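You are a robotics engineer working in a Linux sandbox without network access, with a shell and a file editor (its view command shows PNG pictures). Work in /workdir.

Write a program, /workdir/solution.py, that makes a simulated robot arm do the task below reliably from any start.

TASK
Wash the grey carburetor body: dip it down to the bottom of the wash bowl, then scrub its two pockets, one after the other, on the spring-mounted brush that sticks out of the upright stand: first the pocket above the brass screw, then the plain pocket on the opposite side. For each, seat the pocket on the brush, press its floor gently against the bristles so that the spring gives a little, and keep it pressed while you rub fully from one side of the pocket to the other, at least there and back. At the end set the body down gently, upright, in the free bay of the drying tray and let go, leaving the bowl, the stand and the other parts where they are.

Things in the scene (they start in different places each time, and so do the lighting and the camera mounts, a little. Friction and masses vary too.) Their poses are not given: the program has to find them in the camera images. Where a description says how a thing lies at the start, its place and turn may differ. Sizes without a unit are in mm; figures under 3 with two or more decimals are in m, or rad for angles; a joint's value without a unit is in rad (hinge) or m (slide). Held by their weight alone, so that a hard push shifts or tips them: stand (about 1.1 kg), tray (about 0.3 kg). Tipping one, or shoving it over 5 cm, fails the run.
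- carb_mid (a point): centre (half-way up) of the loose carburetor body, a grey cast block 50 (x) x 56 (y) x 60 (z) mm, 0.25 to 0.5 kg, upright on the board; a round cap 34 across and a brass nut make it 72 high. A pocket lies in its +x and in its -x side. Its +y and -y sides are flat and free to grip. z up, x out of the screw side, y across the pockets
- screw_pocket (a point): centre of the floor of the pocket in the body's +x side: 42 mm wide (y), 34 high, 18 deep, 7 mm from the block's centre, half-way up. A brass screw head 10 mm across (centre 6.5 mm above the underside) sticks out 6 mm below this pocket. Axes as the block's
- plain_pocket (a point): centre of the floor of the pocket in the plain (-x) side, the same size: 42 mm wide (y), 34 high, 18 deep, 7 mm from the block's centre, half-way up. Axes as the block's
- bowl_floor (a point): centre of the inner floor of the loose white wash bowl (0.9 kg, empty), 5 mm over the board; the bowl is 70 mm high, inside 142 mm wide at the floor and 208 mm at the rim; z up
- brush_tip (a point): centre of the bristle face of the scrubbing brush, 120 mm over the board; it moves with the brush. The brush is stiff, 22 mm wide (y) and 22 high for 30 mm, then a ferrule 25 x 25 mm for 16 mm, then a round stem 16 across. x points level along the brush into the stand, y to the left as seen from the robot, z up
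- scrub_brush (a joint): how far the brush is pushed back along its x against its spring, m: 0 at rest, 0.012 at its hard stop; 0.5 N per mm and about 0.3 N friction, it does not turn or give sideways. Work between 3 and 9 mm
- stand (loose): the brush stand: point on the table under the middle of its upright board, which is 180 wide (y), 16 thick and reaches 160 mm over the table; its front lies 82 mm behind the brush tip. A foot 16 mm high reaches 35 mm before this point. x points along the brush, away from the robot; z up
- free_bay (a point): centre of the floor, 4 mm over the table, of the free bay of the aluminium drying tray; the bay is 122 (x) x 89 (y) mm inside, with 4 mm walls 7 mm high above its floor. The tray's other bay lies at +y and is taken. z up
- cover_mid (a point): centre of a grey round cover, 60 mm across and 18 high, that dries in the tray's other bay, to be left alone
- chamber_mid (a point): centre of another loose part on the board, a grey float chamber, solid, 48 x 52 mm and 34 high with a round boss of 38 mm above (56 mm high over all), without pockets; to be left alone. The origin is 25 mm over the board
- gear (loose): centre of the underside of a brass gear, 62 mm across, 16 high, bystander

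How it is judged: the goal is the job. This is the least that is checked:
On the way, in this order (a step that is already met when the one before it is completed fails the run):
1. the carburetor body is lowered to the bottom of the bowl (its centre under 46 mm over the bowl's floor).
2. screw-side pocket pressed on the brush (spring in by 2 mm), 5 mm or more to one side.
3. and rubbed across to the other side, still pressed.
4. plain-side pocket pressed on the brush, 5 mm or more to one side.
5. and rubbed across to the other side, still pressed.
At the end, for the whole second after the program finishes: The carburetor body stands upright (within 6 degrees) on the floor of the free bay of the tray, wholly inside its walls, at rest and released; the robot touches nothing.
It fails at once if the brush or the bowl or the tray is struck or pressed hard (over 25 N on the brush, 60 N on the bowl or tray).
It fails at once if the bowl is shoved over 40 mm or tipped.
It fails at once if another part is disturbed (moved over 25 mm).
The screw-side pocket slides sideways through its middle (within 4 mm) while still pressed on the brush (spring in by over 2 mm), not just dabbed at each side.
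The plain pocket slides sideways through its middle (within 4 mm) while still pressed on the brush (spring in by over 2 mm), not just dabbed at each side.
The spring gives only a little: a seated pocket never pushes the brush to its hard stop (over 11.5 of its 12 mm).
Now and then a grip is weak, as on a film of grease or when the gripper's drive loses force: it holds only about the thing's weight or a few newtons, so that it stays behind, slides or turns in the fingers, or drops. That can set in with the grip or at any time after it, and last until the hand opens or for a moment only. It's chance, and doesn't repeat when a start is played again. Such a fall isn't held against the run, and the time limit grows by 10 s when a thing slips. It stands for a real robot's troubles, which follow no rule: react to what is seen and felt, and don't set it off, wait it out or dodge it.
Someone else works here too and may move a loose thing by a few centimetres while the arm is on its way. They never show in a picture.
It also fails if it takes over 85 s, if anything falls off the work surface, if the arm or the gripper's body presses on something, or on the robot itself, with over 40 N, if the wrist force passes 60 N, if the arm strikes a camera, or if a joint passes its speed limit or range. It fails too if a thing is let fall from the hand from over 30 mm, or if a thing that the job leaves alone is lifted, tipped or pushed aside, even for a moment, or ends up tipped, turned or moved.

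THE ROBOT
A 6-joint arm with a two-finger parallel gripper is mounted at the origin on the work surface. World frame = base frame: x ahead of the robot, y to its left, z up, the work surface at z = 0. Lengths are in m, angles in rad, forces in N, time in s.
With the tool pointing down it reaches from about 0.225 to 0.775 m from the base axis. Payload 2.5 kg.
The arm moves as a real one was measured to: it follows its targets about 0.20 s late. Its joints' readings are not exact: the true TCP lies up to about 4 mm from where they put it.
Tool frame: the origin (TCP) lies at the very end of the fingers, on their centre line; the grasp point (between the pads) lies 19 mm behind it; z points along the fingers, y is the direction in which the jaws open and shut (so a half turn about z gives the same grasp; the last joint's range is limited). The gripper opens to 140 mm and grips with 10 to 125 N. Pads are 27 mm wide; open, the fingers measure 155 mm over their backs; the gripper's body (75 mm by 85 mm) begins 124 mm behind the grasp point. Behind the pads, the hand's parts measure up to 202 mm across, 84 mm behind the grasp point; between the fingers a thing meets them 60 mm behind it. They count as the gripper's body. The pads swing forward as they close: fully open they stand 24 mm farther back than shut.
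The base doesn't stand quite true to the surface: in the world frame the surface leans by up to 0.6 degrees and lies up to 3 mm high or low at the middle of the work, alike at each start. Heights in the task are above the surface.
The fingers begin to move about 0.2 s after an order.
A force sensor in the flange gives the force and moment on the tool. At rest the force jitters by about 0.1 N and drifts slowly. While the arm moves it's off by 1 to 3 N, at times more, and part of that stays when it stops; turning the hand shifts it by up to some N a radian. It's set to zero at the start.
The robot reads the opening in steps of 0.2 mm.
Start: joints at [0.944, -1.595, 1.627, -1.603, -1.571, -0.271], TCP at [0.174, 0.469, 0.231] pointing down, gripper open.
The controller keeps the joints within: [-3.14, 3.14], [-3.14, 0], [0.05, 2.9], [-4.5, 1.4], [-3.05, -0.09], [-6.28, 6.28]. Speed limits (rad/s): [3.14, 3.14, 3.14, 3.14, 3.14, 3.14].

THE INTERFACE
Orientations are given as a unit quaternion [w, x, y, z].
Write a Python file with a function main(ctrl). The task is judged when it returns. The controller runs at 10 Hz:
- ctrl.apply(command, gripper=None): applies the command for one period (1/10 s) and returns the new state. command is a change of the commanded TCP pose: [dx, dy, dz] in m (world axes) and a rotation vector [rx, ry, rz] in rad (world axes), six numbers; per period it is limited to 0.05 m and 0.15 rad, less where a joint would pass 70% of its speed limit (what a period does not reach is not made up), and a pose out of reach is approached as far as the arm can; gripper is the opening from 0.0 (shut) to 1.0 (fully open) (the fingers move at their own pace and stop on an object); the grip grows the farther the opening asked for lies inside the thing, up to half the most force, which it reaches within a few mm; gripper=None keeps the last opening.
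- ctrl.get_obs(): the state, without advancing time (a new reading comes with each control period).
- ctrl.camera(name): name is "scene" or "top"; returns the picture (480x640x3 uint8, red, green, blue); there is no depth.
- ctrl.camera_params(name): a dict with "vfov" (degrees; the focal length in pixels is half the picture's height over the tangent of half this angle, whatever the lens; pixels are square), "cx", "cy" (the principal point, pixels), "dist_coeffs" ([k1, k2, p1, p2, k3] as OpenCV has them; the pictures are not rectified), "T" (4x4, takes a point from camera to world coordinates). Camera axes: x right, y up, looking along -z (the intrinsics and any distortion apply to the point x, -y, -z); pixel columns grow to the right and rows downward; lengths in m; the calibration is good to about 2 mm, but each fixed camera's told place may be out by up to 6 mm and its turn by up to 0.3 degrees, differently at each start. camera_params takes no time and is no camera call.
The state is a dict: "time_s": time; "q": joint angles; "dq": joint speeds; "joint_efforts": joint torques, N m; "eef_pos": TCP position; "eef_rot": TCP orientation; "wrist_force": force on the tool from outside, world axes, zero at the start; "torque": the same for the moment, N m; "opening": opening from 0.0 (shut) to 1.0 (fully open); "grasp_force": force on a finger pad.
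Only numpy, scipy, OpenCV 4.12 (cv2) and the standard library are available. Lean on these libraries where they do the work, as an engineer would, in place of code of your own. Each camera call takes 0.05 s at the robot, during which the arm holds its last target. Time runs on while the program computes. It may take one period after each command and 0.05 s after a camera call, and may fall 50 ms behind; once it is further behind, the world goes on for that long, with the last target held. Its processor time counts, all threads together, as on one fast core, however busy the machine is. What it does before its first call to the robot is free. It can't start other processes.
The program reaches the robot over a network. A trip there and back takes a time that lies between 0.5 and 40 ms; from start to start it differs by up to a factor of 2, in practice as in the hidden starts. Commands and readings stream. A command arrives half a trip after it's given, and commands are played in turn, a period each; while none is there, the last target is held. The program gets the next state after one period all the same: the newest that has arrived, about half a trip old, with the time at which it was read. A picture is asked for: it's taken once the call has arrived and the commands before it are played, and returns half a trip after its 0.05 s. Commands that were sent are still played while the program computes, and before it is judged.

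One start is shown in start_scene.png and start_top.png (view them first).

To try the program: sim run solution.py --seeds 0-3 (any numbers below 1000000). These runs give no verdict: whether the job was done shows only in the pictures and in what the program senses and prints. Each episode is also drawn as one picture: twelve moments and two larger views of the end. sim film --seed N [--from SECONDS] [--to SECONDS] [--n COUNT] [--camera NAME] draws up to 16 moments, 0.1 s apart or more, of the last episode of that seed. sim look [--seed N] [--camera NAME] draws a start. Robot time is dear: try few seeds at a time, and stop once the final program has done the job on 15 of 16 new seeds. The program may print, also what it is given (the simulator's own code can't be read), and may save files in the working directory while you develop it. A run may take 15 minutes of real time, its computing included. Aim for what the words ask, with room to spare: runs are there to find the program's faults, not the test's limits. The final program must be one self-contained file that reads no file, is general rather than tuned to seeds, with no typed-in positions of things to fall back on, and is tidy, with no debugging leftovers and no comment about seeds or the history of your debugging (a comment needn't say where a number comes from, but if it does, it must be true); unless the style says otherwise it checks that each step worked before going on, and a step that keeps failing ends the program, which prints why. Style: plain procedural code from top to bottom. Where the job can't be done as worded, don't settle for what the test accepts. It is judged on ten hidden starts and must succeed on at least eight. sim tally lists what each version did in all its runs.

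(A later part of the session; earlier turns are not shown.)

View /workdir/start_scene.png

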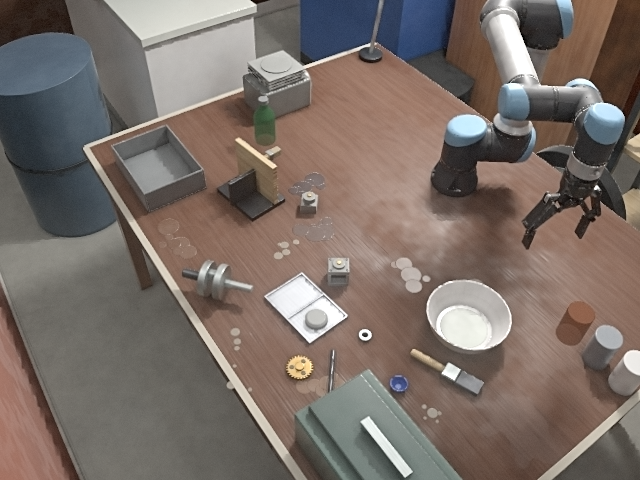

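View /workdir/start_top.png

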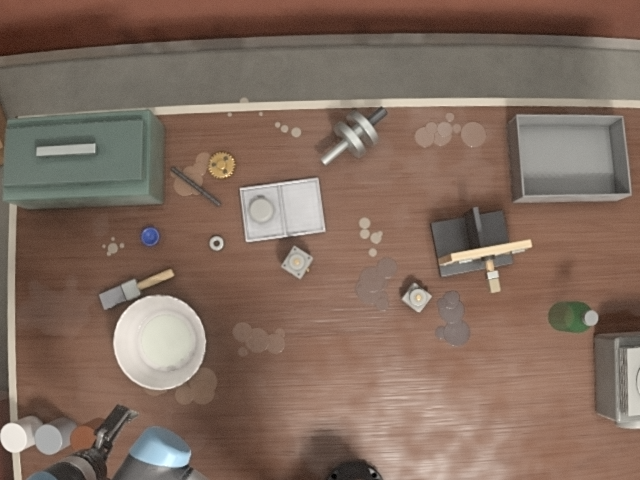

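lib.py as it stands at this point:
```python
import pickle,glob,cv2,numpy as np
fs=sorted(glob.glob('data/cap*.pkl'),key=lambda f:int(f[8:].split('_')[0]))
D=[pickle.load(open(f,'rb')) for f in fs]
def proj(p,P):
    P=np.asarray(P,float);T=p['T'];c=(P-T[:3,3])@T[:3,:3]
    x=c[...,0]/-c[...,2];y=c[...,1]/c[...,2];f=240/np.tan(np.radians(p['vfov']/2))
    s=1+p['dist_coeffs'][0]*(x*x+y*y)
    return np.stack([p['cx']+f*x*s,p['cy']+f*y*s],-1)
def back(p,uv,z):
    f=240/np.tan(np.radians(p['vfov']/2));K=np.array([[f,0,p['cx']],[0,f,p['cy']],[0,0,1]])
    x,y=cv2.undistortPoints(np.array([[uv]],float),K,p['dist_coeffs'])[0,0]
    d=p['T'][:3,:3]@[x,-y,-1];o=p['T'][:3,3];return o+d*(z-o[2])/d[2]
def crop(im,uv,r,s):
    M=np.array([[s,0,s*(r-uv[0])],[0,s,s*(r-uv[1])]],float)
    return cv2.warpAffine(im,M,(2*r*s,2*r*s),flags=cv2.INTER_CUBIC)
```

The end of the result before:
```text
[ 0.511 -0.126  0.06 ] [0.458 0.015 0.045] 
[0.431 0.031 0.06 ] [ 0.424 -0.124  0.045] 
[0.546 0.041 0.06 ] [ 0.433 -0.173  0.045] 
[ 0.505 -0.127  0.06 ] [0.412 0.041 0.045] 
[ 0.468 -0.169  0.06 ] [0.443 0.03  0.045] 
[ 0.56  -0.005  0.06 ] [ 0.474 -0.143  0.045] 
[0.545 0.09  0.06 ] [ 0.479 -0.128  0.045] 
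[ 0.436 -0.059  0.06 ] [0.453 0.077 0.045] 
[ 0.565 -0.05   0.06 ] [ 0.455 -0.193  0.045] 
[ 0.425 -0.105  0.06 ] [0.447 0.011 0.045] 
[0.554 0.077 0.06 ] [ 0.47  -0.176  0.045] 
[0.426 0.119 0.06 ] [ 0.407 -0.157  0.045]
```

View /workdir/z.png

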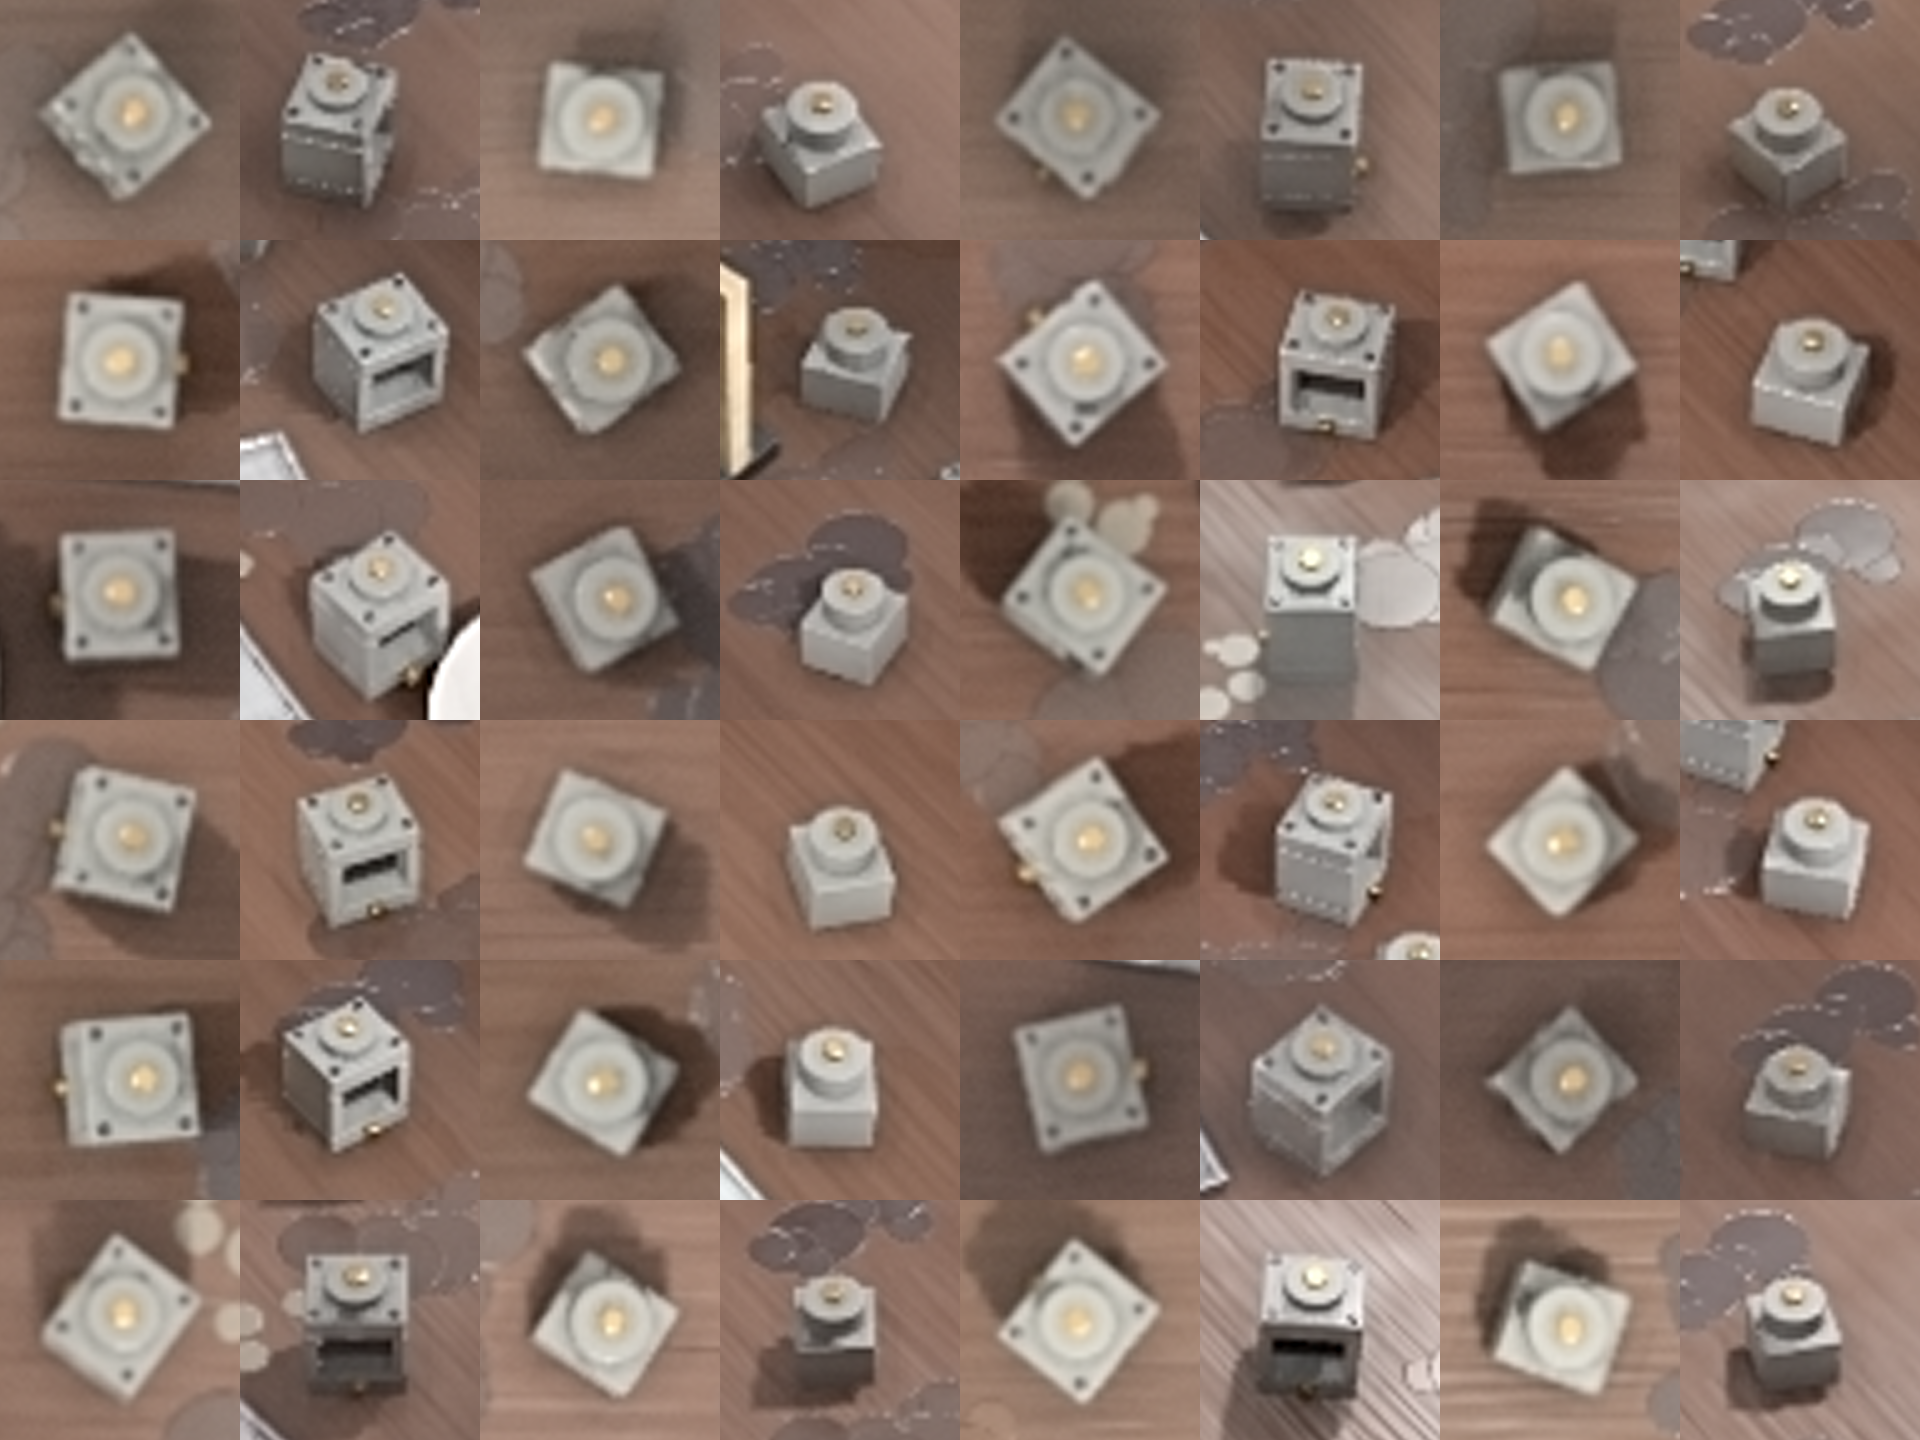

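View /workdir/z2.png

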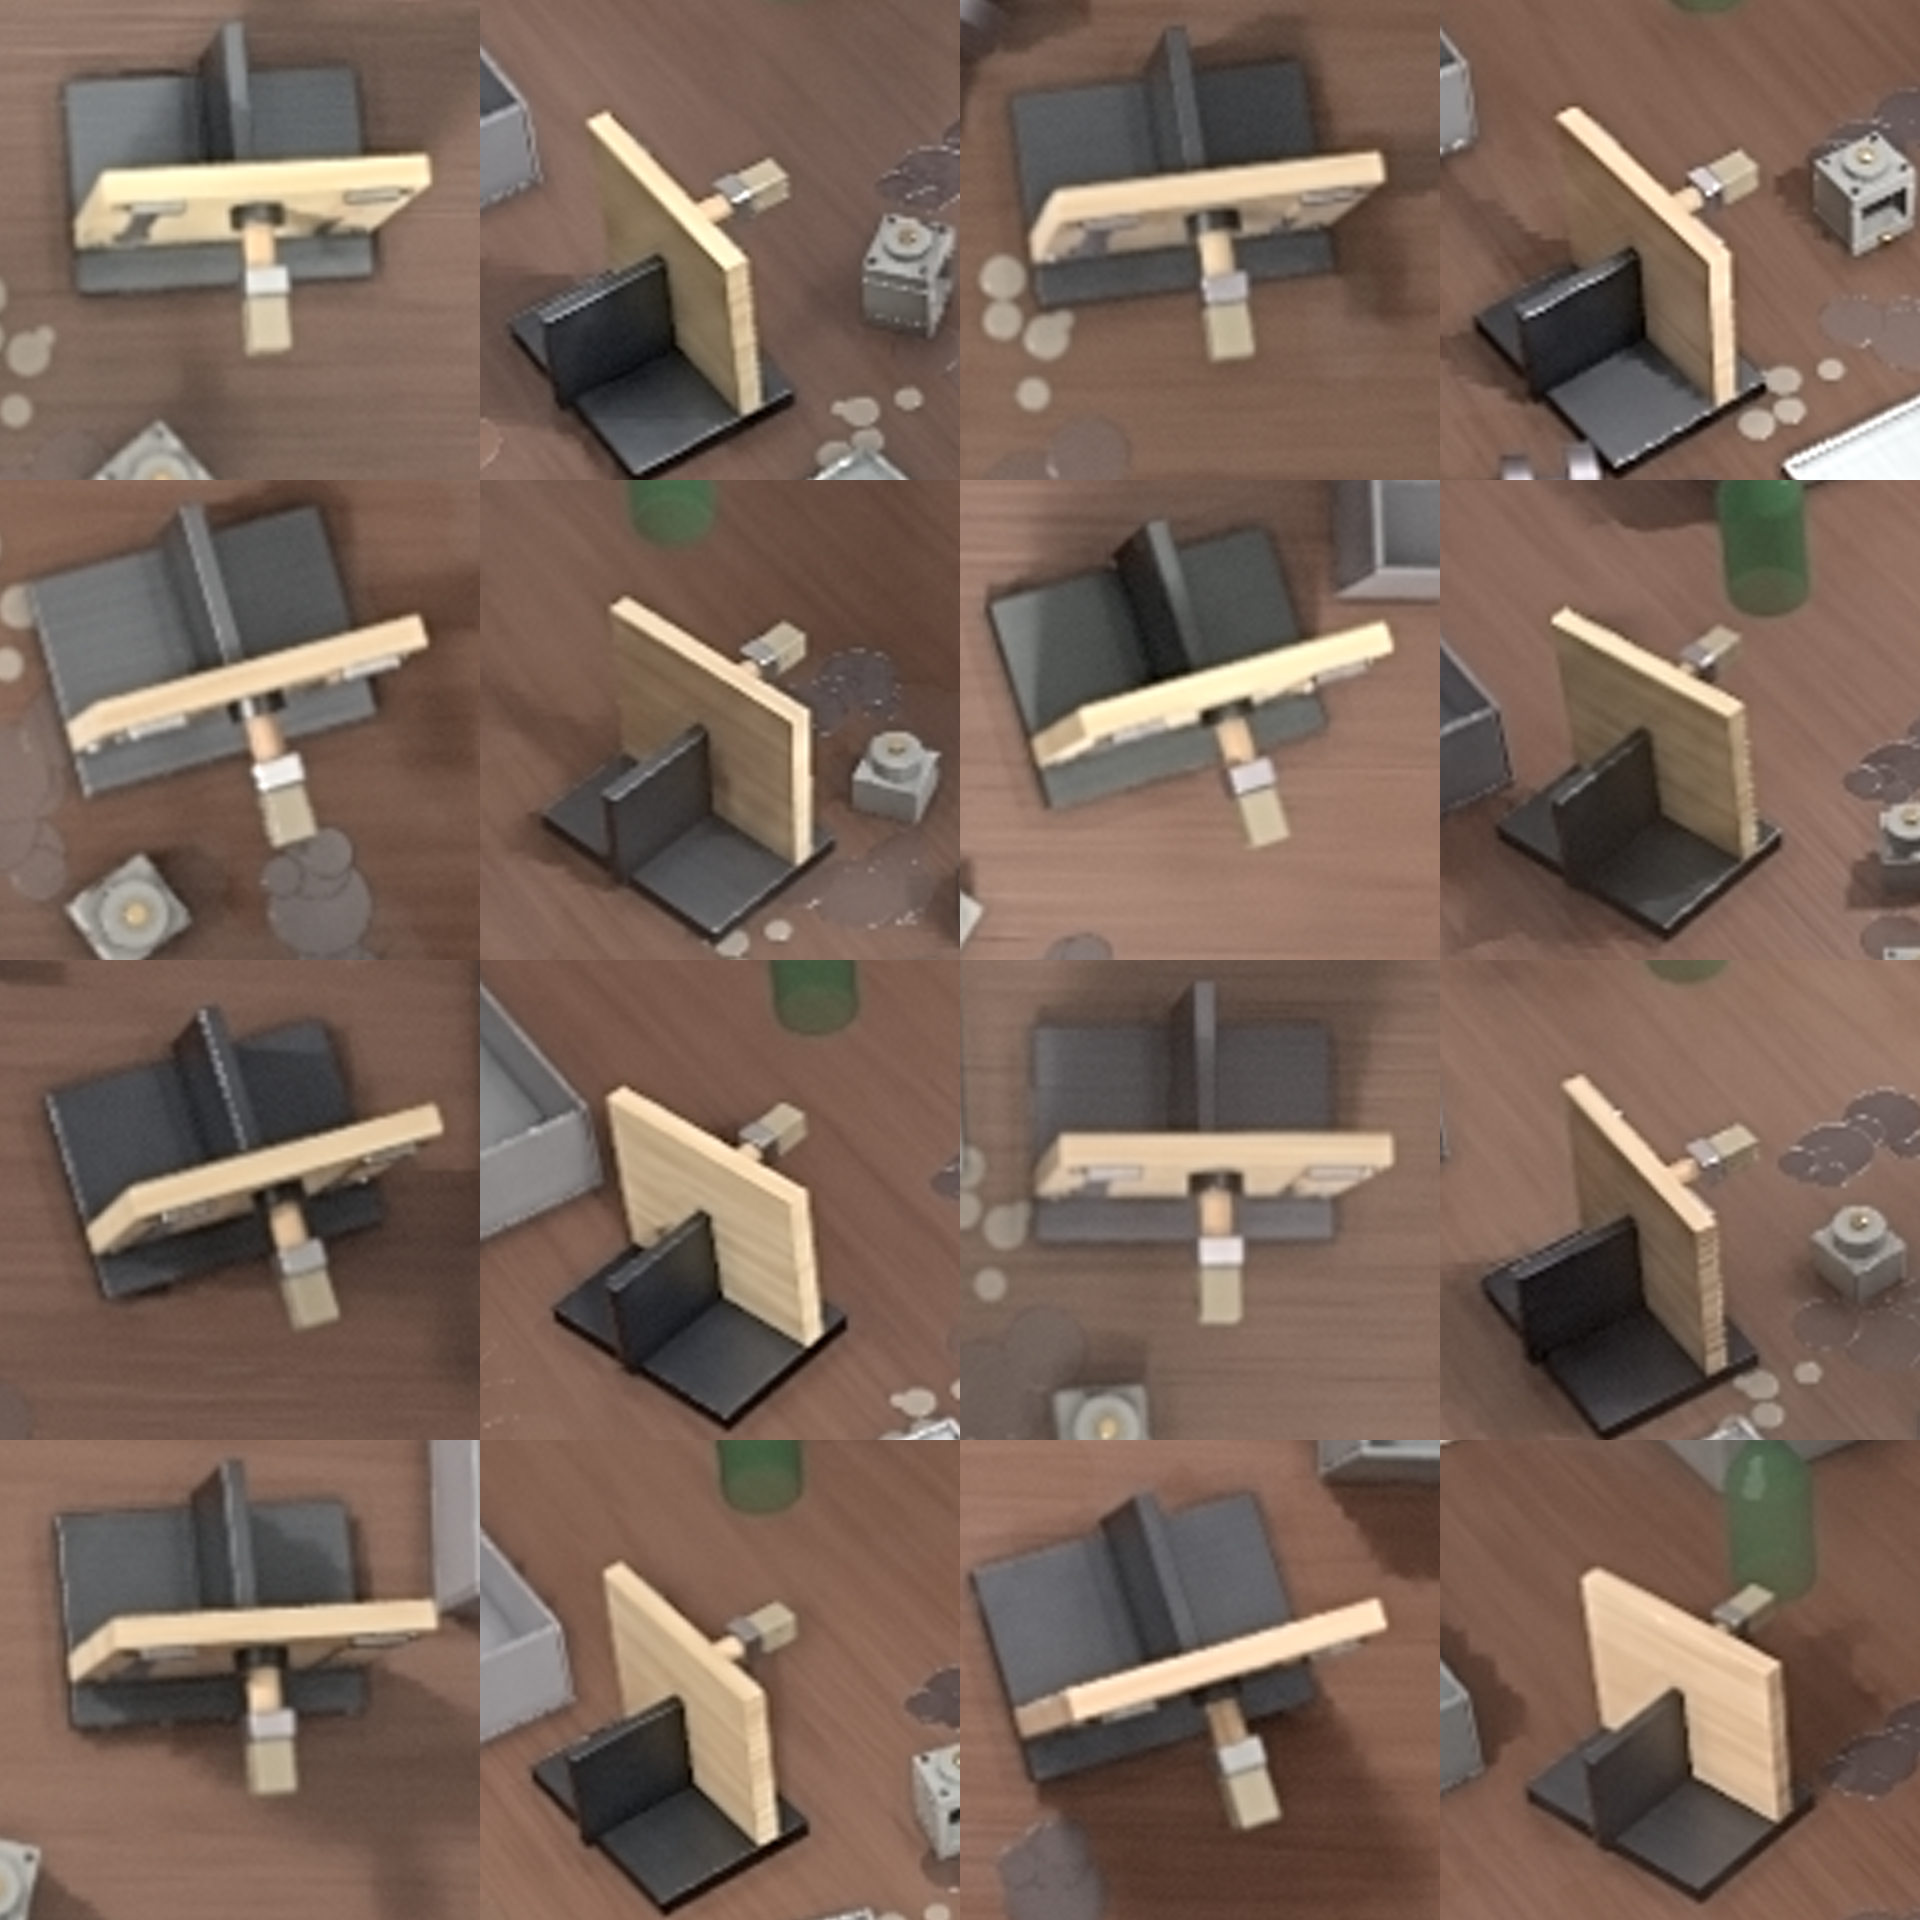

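```bash
cd /workdir; python3 -c "
from lib import *
X,Y=np.meshgrid(np.arange(.85,.2,-.003),np.arange(.6,-.5,-.003),indexing='ij')
rows=[]
for d in [D[i] for i in (0,1,5,6,9,11)]:
    uv=proj(d['top_p'],np.stack([X,Y,X*0+.05],-1)).astype('float32')
    o=cv2.remap(d['top'][0],uv[...,0],uv[...,1],1)
    L,a,b=cv2.split(cv2.cvtColor(o.astype('float32')/255,cv2.COLOR_RGB2Lab))
    g=lambda m:cv2.cvtColor(np.clip(m,0,255).astype('uint8'),cv2.COLOR_GRAY2RGB)
    rows.append(np.hstack([o,g(128+a*8),g(64+b*6),g((L-2.5*a)*2.5),g(64+(b-a)*8)]))
cv2.imwrite('z.png',np.vstack(rows)[:,:,::-1])
T=[(314,219),(934,254),(1599,218),(358,680),(942,732),(1642,687),(318,1171),(1560,1172)]
rows=[]
for d,s in zip([D[i] for i in (0,1,2,3,4,5,6,8)],T):
    P=back(d['top_p'],(s[0]%640,s[1]%480),.01)
    rows.append(np.hstack([crop(np.mean(d[n],0).astype('uint8'),proj(d[n+'_p'],P),55,4) for n in('top','scene')]))
cv2.imwrite('z2.png',np.hstack([np.vstack(rows[:4]),np.vstack(rows[4:])])[:,:,::-1])
"
```

View /workdir/z.png

View /workdir/z2.png

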